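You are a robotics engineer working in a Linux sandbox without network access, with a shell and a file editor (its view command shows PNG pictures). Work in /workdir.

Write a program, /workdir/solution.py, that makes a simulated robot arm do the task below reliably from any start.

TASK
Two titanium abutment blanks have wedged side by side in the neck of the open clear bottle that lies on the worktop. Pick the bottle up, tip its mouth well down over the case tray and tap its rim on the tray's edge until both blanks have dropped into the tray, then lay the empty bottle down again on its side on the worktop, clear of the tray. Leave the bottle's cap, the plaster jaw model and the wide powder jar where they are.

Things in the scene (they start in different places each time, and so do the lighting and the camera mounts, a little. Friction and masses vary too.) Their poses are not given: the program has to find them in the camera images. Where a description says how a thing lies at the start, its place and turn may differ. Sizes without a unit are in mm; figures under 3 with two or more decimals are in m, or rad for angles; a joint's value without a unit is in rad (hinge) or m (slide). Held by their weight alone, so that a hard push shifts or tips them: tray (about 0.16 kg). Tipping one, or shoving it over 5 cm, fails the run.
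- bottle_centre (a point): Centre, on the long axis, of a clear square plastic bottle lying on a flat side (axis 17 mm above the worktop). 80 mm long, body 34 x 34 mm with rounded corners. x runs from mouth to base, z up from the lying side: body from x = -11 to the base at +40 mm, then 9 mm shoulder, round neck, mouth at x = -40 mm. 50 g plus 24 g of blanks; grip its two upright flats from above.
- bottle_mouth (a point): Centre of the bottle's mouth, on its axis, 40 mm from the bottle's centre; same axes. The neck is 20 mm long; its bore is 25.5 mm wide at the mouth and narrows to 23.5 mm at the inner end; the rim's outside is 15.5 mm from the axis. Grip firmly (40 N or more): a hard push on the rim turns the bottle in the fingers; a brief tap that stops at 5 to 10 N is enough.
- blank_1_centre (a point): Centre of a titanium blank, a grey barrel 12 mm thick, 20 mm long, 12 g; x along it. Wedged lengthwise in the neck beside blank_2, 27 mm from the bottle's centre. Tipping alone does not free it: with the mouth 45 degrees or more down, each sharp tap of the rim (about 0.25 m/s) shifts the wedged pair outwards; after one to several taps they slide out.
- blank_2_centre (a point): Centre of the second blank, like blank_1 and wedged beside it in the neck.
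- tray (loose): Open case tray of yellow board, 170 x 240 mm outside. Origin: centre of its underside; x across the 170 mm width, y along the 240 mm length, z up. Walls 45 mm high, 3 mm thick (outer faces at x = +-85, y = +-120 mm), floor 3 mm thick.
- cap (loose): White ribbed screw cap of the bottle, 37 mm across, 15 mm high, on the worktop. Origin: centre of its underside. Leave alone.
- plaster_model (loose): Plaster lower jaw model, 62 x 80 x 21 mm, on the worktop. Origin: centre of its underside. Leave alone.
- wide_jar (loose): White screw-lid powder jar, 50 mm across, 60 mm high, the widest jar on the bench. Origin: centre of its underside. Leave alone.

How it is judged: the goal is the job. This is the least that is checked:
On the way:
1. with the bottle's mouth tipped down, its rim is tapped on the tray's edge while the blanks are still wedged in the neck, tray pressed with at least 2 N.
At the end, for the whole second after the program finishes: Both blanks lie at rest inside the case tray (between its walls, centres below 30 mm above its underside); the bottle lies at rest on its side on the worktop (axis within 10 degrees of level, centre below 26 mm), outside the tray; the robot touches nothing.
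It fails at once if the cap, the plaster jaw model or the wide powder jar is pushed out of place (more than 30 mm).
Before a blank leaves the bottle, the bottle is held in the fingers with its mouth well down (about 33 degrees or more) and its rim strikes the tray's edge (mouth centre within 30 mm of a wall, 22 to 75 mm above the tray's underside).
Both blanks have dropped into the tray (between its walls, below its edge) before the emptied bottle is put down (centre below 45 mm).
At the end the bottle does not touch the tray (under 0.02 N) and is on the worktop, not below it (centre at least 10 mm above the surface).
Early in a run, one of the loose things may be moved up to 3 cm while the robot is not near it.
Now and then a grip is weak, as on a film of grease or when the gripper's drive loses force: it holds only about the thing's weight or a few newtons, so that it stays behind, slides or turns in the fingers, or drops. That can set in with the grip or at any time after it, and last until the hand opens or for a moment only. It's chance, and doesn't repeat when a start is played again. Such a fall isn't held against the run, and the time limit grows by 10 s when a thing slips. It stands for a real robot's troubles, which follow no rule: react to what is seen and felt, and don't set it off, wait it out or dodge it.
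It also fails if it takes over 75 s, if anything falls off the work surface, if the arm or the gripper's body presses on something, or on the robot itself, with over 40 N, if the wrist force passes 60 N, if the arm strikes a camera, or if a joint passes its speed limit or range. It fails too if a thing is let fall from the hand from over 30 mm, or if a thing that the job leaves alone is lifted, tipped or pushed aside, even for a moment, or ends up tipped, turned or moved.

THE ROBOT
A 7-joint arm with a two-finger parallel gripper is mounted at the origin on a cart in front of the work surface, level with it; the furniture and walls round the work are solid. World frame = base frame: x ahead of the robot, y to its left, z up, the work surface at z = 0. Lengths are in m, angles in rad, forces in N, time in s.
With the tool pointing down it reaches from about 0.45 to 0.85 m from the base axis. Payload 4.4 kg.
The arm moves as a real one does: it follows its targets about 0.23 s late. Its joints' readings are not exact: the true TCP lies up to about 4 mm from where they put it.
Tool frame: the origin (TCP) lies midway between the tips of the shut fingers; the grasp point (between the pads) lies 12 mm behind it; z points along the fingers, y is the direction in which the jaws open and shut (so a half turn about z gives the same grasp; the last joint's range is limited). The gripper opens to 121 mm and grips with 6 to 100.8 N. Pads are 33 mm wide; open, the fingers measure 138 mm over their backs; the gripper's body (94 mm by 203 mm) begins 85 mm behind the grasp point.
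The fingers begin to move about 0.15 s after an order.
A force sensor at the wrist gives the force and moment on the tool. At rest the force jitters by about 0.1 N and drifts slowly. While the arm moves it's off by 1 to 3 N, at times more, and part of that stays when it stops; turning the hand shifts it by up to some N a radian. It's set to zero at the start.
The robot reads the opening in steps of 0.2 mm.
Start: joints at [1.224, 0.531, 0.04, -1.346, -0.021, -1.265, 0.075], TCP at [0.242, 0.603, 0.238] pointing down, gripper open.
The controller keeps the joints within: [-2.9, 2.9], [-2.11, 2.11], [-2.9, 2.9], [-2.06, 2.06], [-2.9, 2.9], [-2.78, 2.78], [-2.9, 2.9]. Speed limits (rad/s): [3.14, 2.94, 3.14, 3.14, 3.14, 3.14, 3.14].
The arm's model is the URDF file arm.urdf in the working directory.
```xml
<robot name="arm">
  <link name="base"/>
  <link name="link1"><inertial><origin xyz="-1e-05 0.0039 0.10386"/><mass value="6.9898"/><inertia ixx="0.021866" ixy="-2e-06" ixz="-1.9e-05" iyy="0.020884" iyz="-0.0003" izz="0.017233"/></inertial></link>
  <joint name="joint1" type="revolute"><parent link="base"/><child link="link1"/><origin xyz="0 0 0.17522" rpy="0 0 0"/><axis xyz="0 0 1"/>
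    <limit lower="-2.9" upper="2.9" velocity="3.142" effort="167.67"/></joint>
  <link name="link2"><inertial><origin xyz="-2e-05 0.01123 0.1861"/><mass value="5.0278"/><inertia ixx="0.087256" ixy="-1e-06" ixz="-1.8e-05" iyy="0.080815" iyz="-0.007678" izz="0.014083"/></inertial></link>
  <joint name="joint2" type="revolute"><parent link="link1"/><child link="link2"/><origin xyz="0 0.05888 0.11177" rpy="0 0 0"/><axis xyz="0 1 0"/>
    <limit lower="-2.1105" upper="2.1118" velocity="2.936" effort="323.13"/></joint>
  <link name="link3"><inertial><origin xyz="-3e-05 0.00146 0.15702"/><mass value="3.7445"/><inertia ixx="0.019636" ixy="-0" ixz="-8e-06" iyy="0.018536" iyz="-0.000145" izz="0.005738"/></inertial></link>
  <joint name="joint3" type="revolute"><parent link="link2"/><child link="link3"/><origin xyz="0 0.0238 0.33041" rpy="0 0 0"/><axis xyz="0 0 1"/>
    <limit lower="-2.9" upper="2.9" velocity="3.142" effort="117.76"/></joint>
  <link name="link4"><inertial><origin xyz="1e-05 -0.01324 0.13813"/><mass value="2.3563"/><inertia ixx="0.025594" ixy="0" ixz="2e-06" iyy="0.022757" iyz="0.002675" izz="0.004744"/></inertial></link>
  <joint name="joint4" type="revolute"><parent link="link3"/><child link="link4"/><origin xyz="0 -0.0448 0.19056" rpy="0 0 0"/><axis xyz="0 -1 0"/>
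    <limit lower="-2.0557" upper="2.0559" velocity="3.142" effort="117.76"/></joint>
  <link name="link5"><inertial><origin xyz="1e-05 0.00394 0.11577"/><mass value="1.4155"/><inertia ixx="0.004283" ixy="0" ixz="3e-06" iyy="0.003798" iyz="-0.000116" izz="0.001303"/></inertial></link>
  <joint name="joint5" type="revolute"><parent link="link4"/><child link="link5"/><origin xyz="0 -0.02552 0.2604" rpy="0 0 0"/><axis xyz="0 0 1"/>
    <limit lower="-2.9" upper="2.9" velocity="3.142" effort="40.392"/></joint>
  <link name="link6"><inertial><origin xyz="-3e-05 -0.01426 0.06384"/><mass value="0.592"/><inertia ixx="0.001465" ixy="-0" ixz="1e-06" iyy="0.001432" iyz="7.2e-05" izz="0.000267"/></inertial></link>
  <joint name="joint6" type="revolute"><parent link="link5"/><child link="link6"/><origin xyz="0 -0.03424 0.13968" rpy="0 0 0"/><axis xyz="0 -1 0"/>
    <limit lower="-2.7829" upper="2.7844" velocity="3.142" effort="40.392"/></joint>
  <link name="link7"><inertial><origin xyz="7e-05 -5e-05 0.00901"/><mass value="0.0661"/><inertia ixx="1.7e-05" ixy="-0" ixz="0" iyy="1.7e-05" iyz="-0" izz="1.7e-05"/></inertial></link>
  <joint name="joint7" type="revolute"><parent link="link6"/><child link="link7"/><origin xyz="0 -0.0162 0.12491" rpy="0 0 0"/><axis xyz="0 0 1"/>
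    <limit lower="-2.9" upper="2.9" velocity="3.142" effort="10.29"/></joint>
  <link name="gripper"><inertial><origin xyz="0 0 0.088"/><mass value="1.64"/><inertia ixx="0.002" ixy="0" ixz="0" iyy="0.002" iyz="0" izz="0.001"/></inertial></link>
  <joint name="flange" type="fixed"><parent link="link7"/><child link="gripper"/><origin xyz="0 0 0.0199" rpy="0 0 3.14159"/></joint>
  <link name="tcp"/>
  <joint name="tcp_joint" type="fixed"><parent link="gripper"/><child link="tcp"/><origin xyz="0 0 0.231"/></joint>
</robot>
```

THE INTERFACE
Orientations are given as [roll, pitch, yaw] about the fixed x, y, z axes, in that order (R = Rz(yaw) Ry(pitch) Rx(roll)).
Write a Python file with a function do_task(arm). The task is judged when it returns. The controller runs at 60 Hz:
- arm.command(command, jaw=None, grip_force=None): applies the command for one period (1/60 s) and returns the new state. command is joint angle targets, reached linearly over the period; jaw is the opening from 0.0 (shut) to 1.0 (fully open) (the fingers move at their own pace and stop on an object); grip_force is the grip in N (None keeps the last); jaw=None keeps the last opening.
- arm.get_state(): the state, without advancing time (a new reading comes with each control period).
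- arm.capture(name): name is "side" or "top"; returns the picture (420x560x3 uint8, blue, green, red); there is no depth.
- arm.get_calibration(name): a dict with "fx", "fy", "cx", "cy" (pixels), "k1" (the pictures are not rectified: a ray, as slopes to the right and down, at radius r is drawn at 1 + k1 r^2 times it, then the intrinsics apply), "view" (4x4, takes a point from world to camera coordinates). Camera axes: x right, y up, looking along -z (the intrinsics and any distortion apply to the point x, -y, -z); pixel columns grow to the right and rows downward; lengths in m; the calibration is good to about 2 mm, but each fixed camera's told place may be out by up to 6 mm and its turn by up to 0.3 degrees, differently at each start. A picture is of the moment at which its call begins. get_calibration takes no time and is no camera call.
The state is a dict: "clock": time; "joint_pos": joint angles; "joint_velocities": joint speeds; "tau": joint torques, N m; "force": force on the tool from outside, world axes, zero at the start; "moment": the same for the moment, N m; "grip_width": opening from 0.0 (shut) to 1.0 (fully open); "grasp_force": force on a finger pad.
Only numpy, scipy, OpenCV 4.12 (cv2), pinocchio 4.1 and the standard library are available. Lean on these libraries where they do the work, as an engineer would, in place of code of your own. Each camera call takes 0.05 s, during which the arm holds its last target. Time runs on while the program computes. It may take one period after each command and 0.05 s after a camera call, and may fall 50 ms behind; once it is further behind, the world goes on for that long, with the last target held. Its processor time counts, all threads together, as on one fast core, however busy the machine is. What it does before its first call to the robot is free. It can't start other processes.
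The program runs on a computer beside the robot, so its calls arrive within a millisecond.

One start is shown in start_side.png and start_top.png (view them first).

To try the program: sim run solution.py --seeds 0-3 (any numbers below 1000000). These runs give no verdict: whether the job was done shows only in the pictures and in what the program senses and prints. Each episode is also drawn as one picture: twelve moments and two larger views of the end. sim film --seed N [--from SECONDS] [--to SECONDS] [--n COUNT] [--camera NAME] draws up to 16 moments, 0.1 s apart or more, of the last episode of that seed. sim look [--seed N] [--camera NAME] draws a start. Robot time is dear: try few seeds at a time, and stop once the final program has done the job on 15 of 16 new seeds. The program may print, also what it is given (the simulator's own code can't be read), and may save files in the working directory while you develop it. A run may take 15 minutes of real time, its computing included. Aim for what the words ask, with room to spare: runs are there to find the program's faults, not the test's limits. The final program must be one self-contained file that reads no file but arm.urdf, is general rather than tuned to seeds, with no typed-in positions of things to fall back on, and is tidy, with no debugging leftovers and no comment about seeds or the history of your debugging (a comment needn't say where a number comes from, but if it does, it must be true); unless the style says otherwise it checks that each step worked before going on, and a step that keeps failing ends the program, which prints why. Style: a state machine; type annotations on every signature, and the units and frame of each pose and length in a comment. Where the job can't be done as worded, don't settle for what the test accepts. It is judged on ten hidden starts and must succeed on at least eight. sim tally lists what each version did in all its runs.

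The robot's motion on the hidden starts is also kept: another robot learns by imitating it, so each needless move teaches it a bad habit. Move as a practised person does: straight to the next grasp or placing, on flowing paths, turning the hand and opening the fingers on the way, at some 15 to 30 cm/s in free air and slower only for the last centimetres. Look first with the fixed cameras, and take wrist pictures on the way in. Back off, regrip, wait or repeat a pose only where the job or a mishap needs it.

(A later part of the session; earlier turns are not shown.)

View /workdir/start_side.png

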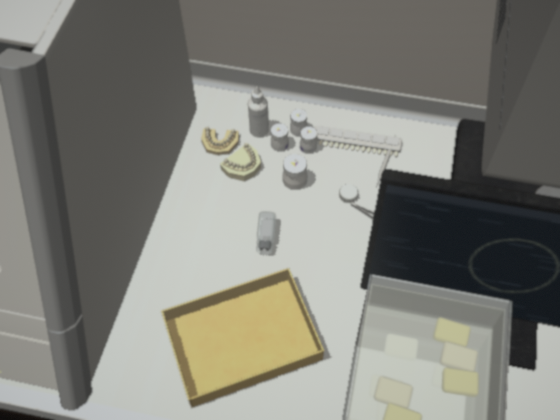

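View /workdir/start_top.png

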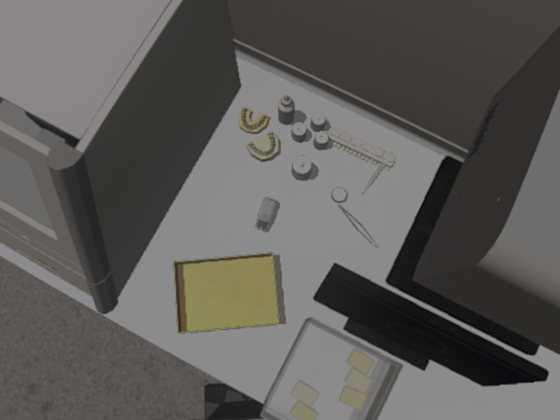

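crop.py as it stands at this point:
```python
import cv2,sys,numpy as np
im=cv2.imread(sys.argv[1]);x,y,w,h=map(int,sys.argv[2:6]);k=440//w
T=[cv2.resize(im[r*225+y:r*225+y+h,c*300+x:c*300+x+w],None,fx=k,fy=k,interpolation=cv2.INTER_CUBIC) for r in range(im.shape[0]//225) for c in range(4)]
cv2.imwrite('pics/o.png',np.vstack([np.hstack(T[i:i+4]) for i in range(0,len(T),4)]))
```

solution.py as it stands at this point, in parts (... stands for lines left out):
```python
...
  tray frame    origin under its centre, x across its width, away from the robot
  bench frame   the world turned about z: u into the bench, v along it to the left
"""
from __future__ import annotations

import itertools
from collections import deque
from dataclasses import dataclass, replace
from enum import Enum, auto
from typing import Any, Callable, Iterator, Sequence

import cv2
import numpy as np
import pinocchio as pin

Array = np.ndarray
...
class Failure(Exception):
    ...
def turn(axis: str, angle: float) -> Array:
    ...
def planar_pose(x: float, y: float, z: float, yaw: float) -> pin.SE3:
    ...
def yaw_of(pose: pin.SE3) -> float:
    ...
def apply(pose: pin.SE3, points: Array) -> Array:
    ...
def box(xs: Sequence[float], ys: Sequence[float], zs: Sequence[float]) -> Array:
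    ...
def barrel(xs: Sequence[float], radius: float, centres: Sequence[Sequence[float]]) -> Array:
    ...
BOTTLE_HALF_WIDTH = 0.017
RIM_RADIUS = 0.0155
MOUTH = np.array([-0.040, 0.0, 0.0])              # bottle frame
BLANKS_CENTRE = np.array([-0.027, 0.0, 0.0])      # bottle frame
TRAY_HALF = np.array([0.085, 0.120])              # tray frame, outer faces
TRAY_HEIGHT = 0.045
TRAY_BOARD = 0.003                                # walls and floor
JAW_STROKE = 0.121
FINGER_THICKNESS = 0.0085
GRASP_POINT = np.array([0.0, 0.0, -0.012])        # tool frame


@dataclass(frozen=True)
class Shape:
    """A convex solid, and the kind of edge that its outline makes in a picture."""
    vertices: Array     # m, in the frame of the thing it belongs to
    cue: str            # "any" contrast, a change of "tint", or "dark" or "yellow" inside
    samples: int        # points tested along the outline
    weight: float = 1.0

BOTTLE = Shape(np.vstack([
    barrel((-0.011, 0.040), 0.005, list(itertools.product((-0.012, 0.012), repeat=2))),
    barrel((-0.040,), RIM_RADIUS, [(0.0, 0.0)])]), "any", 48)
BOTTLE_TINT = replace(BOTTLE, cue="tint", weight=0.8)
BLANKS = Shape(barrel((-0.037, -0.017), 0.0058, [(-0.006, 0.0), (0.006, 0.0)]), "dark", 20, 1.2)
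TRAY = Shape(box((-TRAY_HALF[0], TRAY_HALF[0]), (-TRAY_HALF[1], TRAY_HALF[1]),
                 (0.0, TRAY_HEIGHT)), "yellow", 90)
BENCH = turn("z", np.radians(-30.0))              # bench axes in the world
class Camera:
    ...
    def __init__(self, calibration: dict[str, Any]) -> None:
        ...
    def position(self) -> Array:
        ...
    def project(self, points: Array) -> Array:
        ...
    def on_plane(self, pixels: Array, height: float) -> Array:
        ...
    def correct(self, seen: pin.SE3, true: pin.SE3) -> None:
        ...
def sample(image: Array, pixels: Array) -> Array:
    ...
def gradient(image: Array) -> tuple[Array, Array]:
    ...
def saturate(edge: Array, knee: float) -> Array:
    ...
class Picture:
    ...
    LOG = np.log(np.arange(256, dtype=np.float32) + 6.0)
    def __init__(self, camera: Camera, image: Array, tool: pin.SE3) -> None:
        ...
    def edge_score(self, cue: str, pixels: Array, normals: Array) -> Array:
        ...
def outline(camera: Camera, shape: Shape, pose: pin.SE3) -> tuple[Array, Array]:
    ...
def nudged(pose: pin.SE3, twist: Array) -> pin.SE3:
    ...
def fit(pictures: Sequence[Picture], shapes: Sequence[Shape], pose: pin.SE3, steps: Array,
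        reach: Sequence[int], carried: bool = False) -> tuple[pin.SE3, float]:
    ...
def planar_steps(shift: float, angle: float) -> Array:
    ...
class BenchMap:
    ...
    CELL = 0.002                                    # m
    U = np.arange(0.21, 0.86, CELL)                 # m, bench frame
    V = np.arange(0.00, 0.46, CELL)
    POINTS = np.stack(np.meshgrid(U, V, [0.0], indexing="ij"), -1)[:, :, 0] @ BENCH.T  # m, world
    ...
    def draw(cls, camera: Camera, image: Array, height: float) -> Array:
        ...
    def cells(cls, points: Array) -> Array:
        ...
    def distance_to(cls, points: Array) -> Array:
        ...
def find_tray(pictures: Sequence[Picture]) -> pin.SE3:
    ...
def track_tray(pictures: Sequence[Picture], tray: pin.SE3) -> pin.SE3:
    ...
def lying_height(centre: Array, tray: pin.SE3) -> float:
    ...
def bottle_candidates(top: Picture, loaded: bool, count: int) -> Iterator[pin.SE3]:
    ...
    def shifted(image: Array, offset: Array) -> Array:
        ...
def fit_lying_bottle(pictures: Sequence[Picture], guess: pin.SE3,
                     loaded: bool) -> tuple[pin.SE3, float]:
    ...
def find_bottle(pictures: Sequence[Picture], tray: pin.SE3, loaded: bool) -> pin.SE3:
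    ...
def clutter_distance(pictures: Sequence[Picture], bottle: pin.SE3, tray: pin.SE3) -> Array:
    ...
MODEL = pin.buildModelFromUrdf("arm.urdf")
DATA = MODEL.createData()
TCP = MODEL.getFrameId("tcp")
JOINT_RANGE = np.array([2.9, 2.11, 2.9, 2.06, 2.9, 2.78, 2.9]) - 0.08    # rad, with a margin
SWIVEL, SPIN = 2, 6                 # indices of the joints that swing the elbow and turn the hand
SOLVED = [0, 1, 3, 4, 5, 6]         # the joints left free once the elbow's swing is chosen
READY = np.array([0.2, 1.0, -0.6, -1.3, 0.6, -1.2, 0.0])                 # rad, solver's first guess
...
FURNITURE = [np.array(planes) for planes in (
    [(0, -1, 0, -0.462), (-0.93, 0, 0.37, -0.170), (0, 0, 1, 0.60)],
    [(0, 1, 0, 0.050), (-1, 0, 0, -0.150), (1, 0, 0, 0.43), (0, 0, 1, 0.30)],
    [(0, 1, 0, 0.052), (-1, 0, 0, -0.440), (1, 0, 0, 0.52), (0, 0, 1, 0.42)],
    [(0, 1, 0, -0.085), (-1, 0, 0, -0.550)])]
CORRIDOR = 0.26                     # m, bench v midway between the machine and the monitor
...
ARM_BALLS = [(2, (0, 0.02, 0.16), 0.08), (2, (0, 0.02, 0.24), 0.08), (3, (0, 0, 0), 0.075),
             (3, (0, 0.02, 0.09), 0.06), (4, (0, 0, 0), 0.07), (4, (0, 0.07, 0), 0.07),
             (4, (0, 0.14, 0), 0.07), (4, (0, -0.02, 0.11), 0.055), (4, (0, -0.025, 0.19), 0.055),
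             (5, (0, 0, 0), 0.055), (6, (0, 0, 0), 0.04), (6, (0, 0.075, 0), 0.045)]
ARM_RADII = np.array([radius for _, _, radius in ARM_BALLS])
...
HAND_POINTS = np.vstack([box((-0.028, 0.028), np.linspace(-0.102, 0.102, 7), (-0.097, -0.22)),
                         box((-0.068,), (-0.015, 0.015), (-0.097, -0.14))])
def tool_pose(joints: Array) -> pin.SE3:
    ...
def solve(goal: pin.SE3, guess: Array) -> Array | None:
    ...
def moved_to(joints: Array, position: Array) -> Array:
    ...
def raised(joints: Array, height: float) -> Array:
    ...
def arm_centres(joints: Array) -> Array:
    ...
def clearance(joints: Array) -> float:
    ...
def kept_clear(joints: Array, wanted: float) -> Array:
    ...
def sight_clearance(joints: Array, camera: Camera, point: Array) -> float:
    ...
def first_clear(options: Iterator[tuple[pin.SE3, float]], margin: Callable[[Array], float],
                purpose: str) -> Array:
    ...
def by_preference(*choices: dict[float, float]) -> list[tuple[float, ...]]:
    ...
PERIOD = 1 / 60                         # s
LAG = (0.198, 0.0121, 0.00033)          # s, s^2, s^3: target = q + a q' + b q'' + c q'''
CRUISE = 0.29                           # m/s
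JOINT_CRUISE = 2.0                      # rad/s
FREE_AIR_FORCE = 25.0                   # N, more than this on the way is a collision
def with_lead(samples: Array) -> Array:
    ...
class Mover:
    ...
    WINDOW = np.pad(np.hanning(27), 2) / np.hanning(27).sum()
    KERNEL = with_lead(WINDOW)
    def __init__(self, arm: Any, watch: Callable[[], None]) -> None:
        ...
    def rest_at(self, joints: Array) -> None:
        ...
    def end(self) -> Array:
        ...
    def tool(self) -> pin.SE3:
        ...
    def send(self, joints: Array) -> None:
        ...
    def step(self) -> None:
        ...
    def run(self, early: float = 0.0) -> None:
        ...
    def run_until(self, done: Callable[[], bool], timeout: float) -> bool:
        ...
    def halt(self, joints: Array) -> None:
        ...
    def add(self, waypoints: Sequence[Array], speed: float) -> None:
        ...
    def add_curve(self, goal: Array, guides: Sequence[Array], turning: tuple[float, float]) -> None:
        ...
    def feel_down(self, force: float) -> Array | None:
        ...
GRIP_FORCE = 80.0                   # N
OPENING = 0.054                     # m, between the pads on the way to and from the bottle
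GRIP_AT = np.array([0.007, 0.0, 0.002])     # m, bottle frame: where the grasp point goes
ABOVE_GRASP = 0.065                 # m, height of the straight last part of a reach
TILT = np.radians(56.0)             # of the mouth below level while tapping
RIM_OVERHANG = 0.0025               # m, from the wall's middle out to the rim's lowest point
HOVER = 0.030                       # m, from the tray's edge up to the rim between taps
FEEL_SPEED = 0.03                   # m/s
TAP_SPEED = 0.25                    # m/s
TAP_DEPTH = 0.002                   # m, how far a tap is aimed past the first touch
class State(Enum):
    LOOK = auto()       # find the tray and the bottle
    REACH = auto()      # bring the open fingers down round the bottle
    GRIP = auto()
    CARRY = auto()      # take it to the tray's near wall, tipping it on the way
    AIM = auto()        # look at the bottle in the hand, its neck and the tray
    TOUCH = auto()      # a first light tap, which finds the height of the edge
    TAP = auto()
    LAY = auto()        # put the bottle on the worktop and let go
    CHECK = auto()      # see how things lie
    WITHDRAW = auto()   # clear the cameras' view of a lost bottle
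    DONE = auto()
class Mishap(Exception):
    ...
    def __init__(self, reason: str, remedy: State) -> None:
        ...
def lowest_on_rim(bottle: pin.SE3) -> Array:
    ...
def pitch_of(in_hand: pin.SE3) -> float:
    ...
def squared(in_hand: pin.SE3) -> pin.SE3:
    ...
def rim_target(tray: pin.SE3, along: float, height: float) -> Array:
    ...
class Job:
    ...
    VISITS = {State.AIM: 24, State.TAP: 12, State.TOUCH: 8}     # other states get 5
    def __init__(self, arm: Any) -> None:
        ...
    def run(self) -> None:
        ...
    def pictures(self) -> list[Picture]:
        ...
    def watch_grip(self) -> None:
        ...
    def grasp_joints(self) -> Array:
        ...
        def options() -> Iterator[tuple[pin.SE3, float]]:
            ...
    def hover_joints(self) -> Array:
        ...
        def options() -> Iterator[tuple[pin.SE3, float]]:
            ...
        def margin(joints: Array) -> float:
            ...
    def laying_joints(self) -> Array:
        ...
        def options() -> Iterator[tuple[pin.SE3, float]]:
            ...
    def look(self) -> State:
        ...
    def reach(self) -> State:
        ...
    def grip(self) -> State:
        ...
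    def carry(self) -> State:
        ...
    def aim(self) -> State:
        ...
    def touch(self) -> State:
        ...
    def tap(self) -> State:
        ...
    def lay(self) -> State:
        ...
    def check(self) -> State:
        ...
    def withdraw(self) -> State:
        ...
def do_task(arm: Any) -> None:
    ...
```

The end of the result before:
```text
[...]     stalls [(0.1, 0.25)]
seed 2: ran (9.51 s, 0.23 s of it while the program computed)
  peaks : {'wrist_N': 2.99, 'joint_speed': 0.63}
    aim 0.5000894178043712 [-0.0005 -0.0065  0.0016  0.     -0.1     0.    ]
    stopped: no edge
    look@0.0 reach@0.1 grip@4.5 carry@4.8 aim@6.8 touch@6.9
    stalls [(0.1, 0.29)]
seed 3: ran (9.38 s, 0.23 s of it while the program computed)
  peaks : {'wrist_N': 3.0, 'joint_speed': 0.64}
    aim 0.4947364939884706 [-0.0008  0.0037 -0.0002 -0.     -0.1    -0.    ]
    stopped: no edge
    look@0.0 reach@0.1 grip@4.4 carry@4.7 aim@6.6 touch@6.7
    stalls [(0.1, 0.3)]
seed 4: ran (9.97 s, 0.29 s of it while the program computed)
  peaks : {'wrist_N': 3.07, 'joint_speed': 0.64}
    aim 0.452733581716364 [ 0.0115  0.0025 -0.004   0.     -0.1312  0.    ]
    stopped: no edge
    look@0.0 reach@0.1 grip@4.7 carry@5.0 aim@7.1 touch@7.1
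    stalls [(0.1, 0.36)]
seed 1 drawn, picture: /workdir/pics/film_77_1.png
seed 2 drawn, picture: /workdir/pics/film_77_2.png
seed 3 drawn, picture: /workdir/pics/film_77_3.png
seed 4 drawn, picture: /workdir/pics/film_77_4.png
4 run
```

```bash
cd /workdir; cat > vw.py <<'E'
# vw.py files... : crops round the hand for the recorded pictures
import sys,pickle
exec(open('solution.py').read())
def load(f):
    r=pickle.load(open(f'data/{f}.pkl','rb'))
    for p in r['pics']:
        c=Camera(r['cal'][p['name']]);c.view=p['view'];p['cam']=c;p['tool']=tool_pose(p['state']['joint_pos'])
    return r
def crop(p,shapes=(),k=4,S=70,at=None):
    c=p['cam'].project(p['tool'].translation if at is None else at)-S/2
    im=cv2.warpAffine(p['im'],np.array([[k,0,-c[0]*k],[0,k,-c[1]*k]]),(int(S*k),int(S*k)),flags=cv2.INTER_CUBIC);im=cv2.convertScaleAbs(im,alpha=1.6 if p['name']=='top' else 1.2)
    for sh,pose in shapes:
        for u in ((p['cam'].project(outline(p['cam'],sh,pose)[0])-c)*k).round().astype(int):
            if 0<=u.min() and u.max()<S*k: im[u[1],u[0]]=(0,0,255)
    return im
def grid(rows,name='pics/o.png'):
    n=max(map(len,rows));cv2.imwrite(name,np.vstack([np.hstack(r+[r[0]*0]*(n-len(r))) for r in rows]))
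if __name__=='__main__':
    rows=[]
    for f in sys.argv[2:]:
        r=load(f);row=[]
        for p in r['pics']:
            if p['step'] not in sys.argv[1].split(','): continue
            b=p['tool']*pin.SE3(p['in_hand']) if p['step']=='aim' else pin.SE3(p['bottle'])
            im=crop(p,[(BOTTLE,b),(TRAY,pin.SE3(p['tray']))]);cv2.putText(im,'%s %s %.1f'%(f,p['step'],p['state']['clock']),(3,15),0,.5,(0,255,0));row.append(im)
        rows+=[row[i:i+6] for i in range(0,len(row),6)]
    grid(rows)
E
python vw.py reach,aim,check a_1 a_2 a_3 a_4
cat > pl.py <<'E'
import sys
a=sys.argv[1:];__name__='x';exec(open('vw.py').read())
np.set_printoptions(precision=1,suppress=True,linewidth=200)
r=load(a[0])
for u,s in r['log'][::int(a[3])]:
    if float(a[1])<=s['clock']<=float(a[2]): print('%.2f'%s['clock'],'%.1f'%(tool_pose(u).translation[2]*1e3),tool_pose(s['joint_pos']).translation*1e3,s['force'],(s['moment']*10),round(s['grasp_force']),round(s['grip_width']*121,1))
E
python pl.py a_1 7.7 8.9 1; python pl.py a_2 6.7 9 6
```

View /workdir/pics/o.png

```text
Traceback (most recent call last):
  File "/workdir/pl.py", line 2, in <module>
    a=sys.argv[1:];__name__='x';exec(open('vw.py').read())
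                                ~~~~^^^^^^^^^^^^^^^^^^^^^^
  File "<string>", line 3, in <module>
  File "<string>", line 76, in <module>
AttributeError: 'NoneType' object has no attribute '__dict__'. Did you mean: '__dir__'?
Traceback (most recent call last):
  File "/workdir/pl.py", line 2, in <module>
    a=sys.argv[1:];__name__='x';exec(open('vw.py').read())
                                ~~~~^^^^^^^^^^^^^^^^^^^^^^
  File "<string>", line 3, in <module>
  File "<string>", line 76, in <module>
AttributeError: 'NoneType' object has no attribute '__dict__'. Did you mean: '__dir__'?
```

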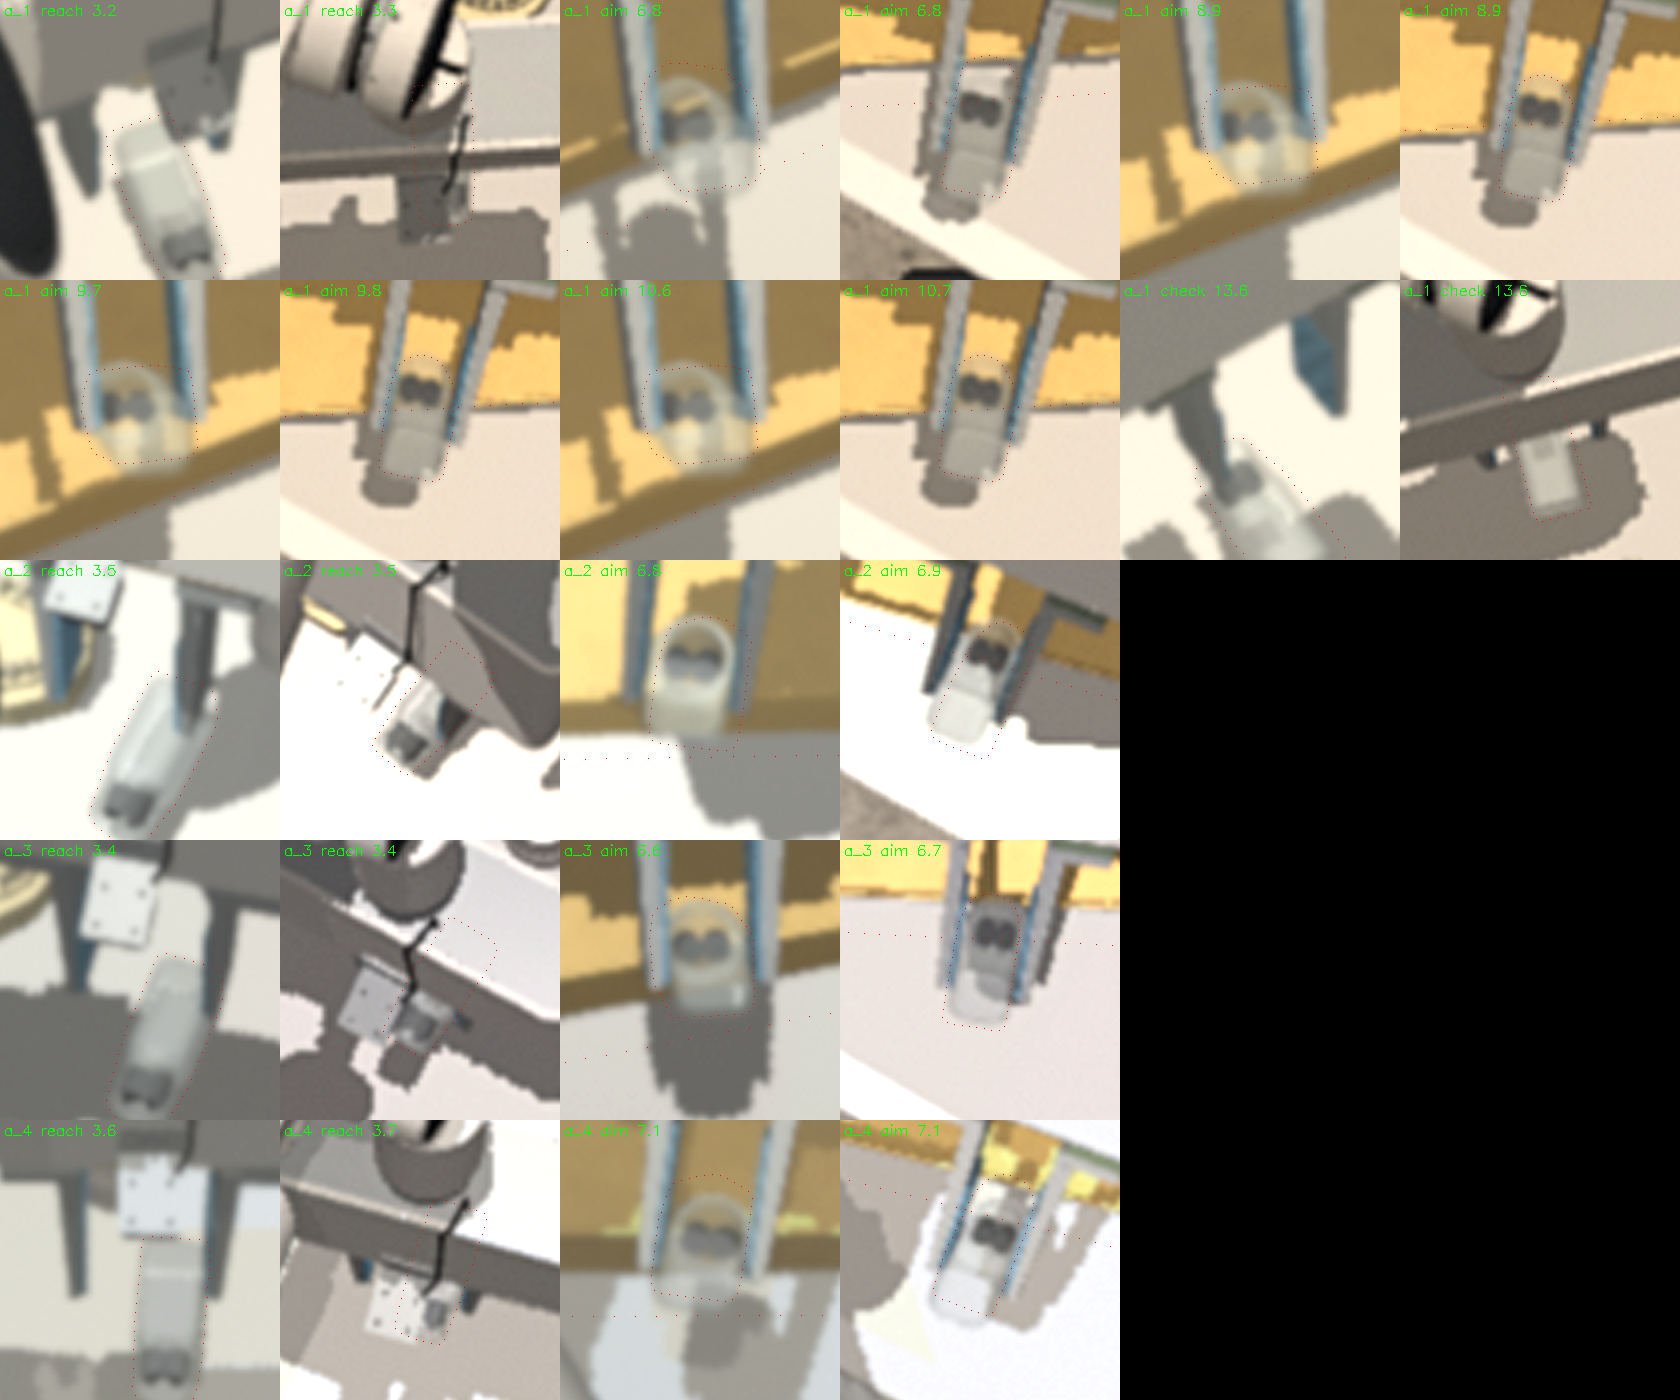

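```bash
cd /workdir; python - <<'E'
s=open('part_a.py').read()
s=s.replace("from dataclasses import dataclass, replace\n","").replace("Iterator, Sequence","Iterator, NamedTuple, Sequence").replace("@dataclass(frozen=True)\nclass Shape:","class Shape(NamedTuple):")
import re
s=re.sub(r"replace\((BOTTLE|TRAY), ",r"\1._replace(",s)
open('part_a.py','w').write(s)
E
cat part_a.py part_b.py > solution.py; python pl.py a_1 7.7 8.9 1; python pl.py a_2 6.7 9 6
cat > ta.py <<'E'
import sys
A=sys.argv[1:];__name__='x';exec(open('vw.py').read())
rows=[]
for f in A:
    r=load(f);P=[p for p in r['pics'] if p['step']=='aim'][:2];pics=[Picture(p['cam'],p['im'],p['tool']) for p in P]
    t0=pin.SE3(P[0]['tray']);tray=track_tray(pics,t0);print(f,pin.log6(t0.inverse()*tray).vector.round(3))
    tool=pics[-1].tool;steps = np.zeros((4, 6));steps[:3, :3] = 0.002 * tool.rotation.T;steps[3, 3:] = 0.05 * tool.rotation[:, 1]
    b,sc=fit(pics,[BOTTLE,BLANKS],tool*pin.SE3(P[0]['in_hand']),steps,(5,4,5,2),True);ih=tool.inverse()*b
    rows.append([crop(p,[(BOTTLE,p['tool']*ih),(BLANKS,p['tool']*ih),(TRAY,tray)],k=k,S=S) for k,S in((8,55),(2.5,176)) for p in P])
grid(rows)
E
python ta.py a_1 a_2 a_3 a_4
```

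View /workdir/pics/o.png

```text
7.70 83.3 [353.4   4.8  90.4] [ 0.5  1.2 -1.4] [ -5.1 -16.2  -0.2] 79 33.8
7.72 82.9 [353.4   4.9  90.1] [ 0.6  1.6 -1. ] [ -5.  -16.   -0.2] 79 33.8
7.73 82.4 [353.5   4.9  89.7] [ 0.3  1.5 -0.7] [ -5.  -15.9  -0.2] 79 33.8
7.75 81.9 [353.5   5.   89.3] [ 0.3  1.1 -0.7] [ -4.9 -15.9  -0.3] 79 33.8
7.77 81.4 [353.6   5.   88.9] [ 0.6  1.1 -0.7] [ -5.  -15.9  -0.2] 79 33.8
7.78 80.9 [353.6   5.   88.4] [ 0.4  1.  -0.9] [ -5.1 -16.   -0.3] 79 33.8
7.80 80.4 [353.7   5.   87.8] [ 0.2  1.4 -0.7] [ -5.  -16.   -0.2] 79 33.8
7.82 79.9 [353.7   5.   87.3] [ 0.1  1.7 -0.6] [ -5.  -16.1  -0.1] 79 33.8
7.83 79.4 [353.8   4.9  86.8] [ 0.1  1.8 -0.9] [ -5.1 -16.1  -0.1] 79 33.8
7.85 78.9 [353.8   4.9  86.3] [ 0.1  1.9 -1.5] [ -5.  -16.1  -0.1] 79 33.8
7.87 78.4 [353.8   4.9  85.7] [ 0.2  1.6 -1.5] [ -5.  -16.1  -0.3] 79 33.8
7.88 77.9 [353.9   4.9  85.2] [ 0.8  1.5 -1.4] [ -4.7 -15.1  -0.1] 79 33.8
7.90 77.4 [353.8   4.9  84.9] [1.  1.3 2.7] [-2.5 -7.9 -0.2] 79 33.8
7.92 116.6 [353.7   4.9  84.6] [1.6 1.6 6.7] [ 0.3 -1.9 -1.6] 79 33.8
7.93 116.6 [353.6   4.9  84.4] [2.9 1.5 9.4] [ 2.   2.5 -2.2] 79 33.8
7.95 116.6 [353.5   4.9  84.3] [3.9 0.9 9.7] [ 1.3  3.1 -0.9] 79 33.8
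7.97 116.6 [353.4   5.   84.4] [1.3 1.5 3.4] [-1.4 -5.6 -0.8] 79 33.8
7.98 114.9 [353.5   5.   84.6] [-0.3  1.5 -3. ] [ -5.2 -17.2  -0.1] 79 33.8
8.00 114.9 [353.6   5.   85.1] [-0.1  2.6 -3.7] [ -5.2 -18.   -1. ] 79 33.8
8.02 114.9 [353.8   4.9  86.1] [ 0.8  2.3 -4.3] [ -5.9 -19.6  -0.5] 79 33.8
8.03 114.9 [354.    4.7  87.7] [-0.2  2.1 -4.3] [ -5.8 -18.5  -0.1] 79 33.8
8.05 114.9 [354.1   4.7  89.8] [-0.2  2.2 -4.2] [ -5.7 -17.8  -0.1] 79 33.8
8.07 114.9 [354.2   4.6  92.1] [-0.5  2.8 -2.6] [ -5.3 -16.9  -0.1] 79 33.8
8.08 114.9 [354.2   4.6  94.5] [-0.1  1.7 -1.3] [ -5.2 -16.    0. ] 79 33.8
8.10 114.9 [354.3   4.6  96.9] [-0.3  1.7 -0.6] [ -4.8 -15.4  -0.1] 79 33.8
8.12 114.9 [354.4   4.6  99.1] [ 0.7  1.9 -0.5] [ -4.8 -15.2  -0.2] 79 33.8
8.13 113.8 [354.6   4.7 101.2] [ 0.9  1.7 -0.4] [ -4.8 -14.9  -0.2] 79 33.8
8.15 113.0 [354.7   4.7 103. ] [ 1.   0.9 -0.2] [ -4.8 -14.9  -0.2] 79 33.8
8.17 111.3 [354.8   4.7 104.7] [ 0.9  1.2 -0.4] [ -4.7 -14.9  -0.2] 79 33.8
8.18 108.7 [354.9   4.8 106.1] [ 0.6  1.5 -0.6] [ -4.7 -14.8  -0.2] 79 33.8
8.20 104.7 [354.9   4.8 107.3] [ 0.7  2.4 -0.7] [ -4.6 -14.9  -0.3] 79 33.8
8.22 98.9 [355.    4.8 108.3] [ 0.7  2.1 -0.8] [ -4.7 -14.7  -0.2] 79 33.8
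8.23 91.1 [355.    4.8 109. ] [ 0.3  1.9 -0.4] [ -4.7 -14.6  -0.2] 79 33.8
8.25 81.6 [355.    4.8 109.5] [0.  1.7 0.3] [ -4.6 -14.2  -0.2] 79 33.8
8.27 71.0 [355.    4.8 109.6] [0.3 1.8 0.3] [ -4.4 -14.1  -0.4] 79 33.8
8.28 60.8 [355.    4.8 109.5] [0.7 1.7 0.3] [ -4.7 -14.7  -0.1] 79 33.8
8.30 52.7 [354.9   4.8 109. ] [-0.   2.   2.5] [ -4.2 -12.6  -0.1] 79 33.8
8.32 48.7 [354.8   4.9 108. ] [-0.4  1.3  3.1] [ -3.8 -11.6  -0.1] 79 33.8
8.33 50.7 [354.8   4.9 106.2] [-0.3  1.2  3.3] [ -3.9 -11.5   0.1] 79 33.8
8.35 59.2 [354.8   4.9 103.6] [-0.4  1.6  3.3] [ -3.9 -11.6   0. ] 79 33.8
8.37 73.8 [354.8   5.  100.3] [0.1 1.7 2.8] [ -4.1 -13.   -0.2] 79 33.8
8.38 92.3 [354.8   5.   96.5] [0.6 1.2 1.5] [ -4.7 -14.9  -0.3] 79 33.8
8.40 111.7 [354.7   5.1  92.5] [ 2.   1.5 -1.4] [ -5.1 -17.1  -0.6] 79 33.8
8.42 128.5 [354.5   5.   88.7] [ 1.7  1.9 -3.5] [ -5.8 -19.7  -0.8] 79 33.8
8.43 140.1 [354.1   5.   85.6] [ 1.5  1.9 -7. ] [ -6.5 -21.9  -0.5] 79 33.8
8.45 145.1 [353.3   5.   84.2] [ 6.2  3.2 14. ] [ 7.5 12.6 -5.7] 80 33.8
8.47 143.9 [352.7   4.9  83.6] [ 2.7  2.9 -6. ] [ -5.2 -20.5  -2. ] 79 33.8
8.48 138.0 [352.3   4.9  83.9] [ -0.6   2.5 -10.6] [ -7.1 -23.3  -0.5] 79 33.8
8.50 129.9 [352.1   4.8  85.4] [ 0.2  1.3 -9.3] [ -7.1 -22.9   0.2] 79 33.8
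8.52 121.8 [351.9   4.7  88. ] [-0.6  1.5 -8.8] [ -7.1 -22.5   0.3] 79 33.8
8.53 115.6 [351.9   4.7  91.6] [-1.   1.7 -5.4] [ -5.9 -19.    0.1] 79 33.8
8.55 111.9 [351.9   4.6  95.5] [-0.6  1.8 -2.5] [ -5.4 -16.3   0.5] 79 33.8
8.57 110.6 [352.2   4.7  99.5] [-0.1  1.6 -1.3] [ -4.9 -14.8   0.1] 79 33.8
8.58 111.1 [352.5   4.7 103.1] [0.2 2.5 0.7] [ -4.2 -13.3  -0.1] 79 33.8
8.60 112.4 [353.    4.8 106.1] [-0.3  2.9  1.2] [ -4.1 -12.8  -0.2] 79 33.8
8.62 113.8 [353.5   4.8 108.6] [0.8 2.4 1.2] [ -4.1 -12.8  -0.2] 79 33.8
8.63 115.0 [354.    4.8 110.5] [0.9 2.  1.9] [ -4.1 -13.2  -0.3] 79 33.8
8.65 115.7 [354.4   4.8 111.8] [0.4 1.7 1.3] [ -4.2 -13.6  -0.3] 79 33.8
8.67 115.9 [354.7   4.8 112.7] [0.5 1.7 0.4] [ -4.5 -14.3  -0.3] 79 33.8
8.68 115.9 [355.    4.8 113.4] [ 1.1  1.4 -0.3] [ -4.6 -14.7  -0.2] 79 33.8
8.70 115.7 [355.1   4.8 113.8] [ 0.8  1.4 -0.7] [ -4.7 -15.2  -0.3] 79 33.8
8.72 115.5 [355.1   4.8 114.1] [ 0.7  1.5 -1. ] [ -4.9 -15.5  -0.2] 79 33.8
8.73 115.4 [355.1   4.8 114.3] [ 0.9  1.5 -1.3] [ -4.9 -15.8  -0.3] 79 33.8
8.75 115.3 [355.    4.8 114.4] [ 0.8  1.5 -1.2] [ -5.  -15.9  -0.2] 79 33.8
8.77 114.9 [354.8   4.8 114.5] [ 0.6  1.5 -1.9] [ -5.1 -16.2  -0.3] 79 33.8
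8.78 114.9 [354.7   4.8 114.6] [ 0.6  1.6 -1.9] [ -5.1 -16.1  -0.1] 79 33.8
8.80 114.9 [354.6   4.8 114.7] [ 0.5  1.5 -1.7] [ -5.  -16.   -0.1] 79 33.8
8.82 114.9 [354.5   4.8 114.8] [ 0.4  1.3 -1.6] [ -5.1 -16.   -0.1] 79 33.8
8.83 114.9 [354.4   4.8 114.8] [ 0.5  1.4 -1.4] [ -5.  -15.9  -0.2] 79 33.8
8.85 114.9 [354.3   4.8 114.8] [ 0.5  1.4 -1.5] [ -5.  -16.   -0.1] 79 33.8
8.87 114.9 [354.2   4.8 114.9] [ 0.2  1.4 -1.5] [ -5.2 -16.1  -0.1] 79 33.8
6.74 117.1 [359.3  57.9 118.5] [ 0.   0.3 -2. ] [ -7.  -11.4   0.3] 79 33.8
6.94 115.7 [357.1  59.1 118. ] [ 0.3  0.4 -0.5] [ -6.7 -11.7  -0.1] 79 33.8
7.04 108.8 [357.1  59.3 117.5] [-0.1  0.3 -0.2] [ -6.6 -11.4   0.2] 79 33.8
7.14 98.8 [358.7  60.2 114.8] [0.5 0.1 0.6] [ -6.6 -10.9   0.5] 79 33.8
7.24 92.3 [363.1  61.4 108.4] [ 0.  -0.1  0.2] [ -6.5 -11.5   0. ] 79 33.8
7.34 89.6 [367.5  62.4 100.7] [-0.6  0.6 -1.2] [ -6.7 -12.4  -0.3] 79 33.8
7.44 87.7 [369.7  63.   95.1] [ 0.3 -0.1 -0.9] [ -6.8 -12.4  -0.2] 79 33.8
7.54 84.6 [370.5  63.2  91.6] [-0.1  0.3 -0.7] [ -6.7 -11.9  -0.1] 79 33.8
7.64 81.8 [371.   63.2  88.7] [ 0.1  0.1 -0.3] [ -6.6 -11.7   0. ] 79 33.8
7.74 78.8 [371.4  63.2  85.8] [ 0.6 -0.  -0.3] [ -6.6 -12.2  -0.2] 79 33.8
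7.84 75.8 [371.6  63.1  82.8] [-0.2 -0.5 -0.5] [ -6.6 -12.1  -0.1] 79 33.8
7.94 73.9 [371.7  63.   79.7] [ 0.1  0.  -0.2] [ -6.6 -12.   -0.2] 79 33.8
8.04 74.2 [371.7  63.   76.9] [ 0.4  0.5 -0.2] [ -6.7 -12.2  -0.2] 79 33.8
8.14 74.8 [371.5  62.9  75.3] [ 0.3  0.3 -0.1] [ -6.7 -12.1  -0.1] 79 33.8
a_1 [ 0.023 -0.011  0.     0.     0.     0.   ]
a_2 [0.011 0.015 0.    0.    0.    0.   ]
a_3 [ 0.022 -0.007  0.     0.     0.     0.   ]
a_4 [ 0.02  -0.003  0.     0.    -0.    -0.006]
```

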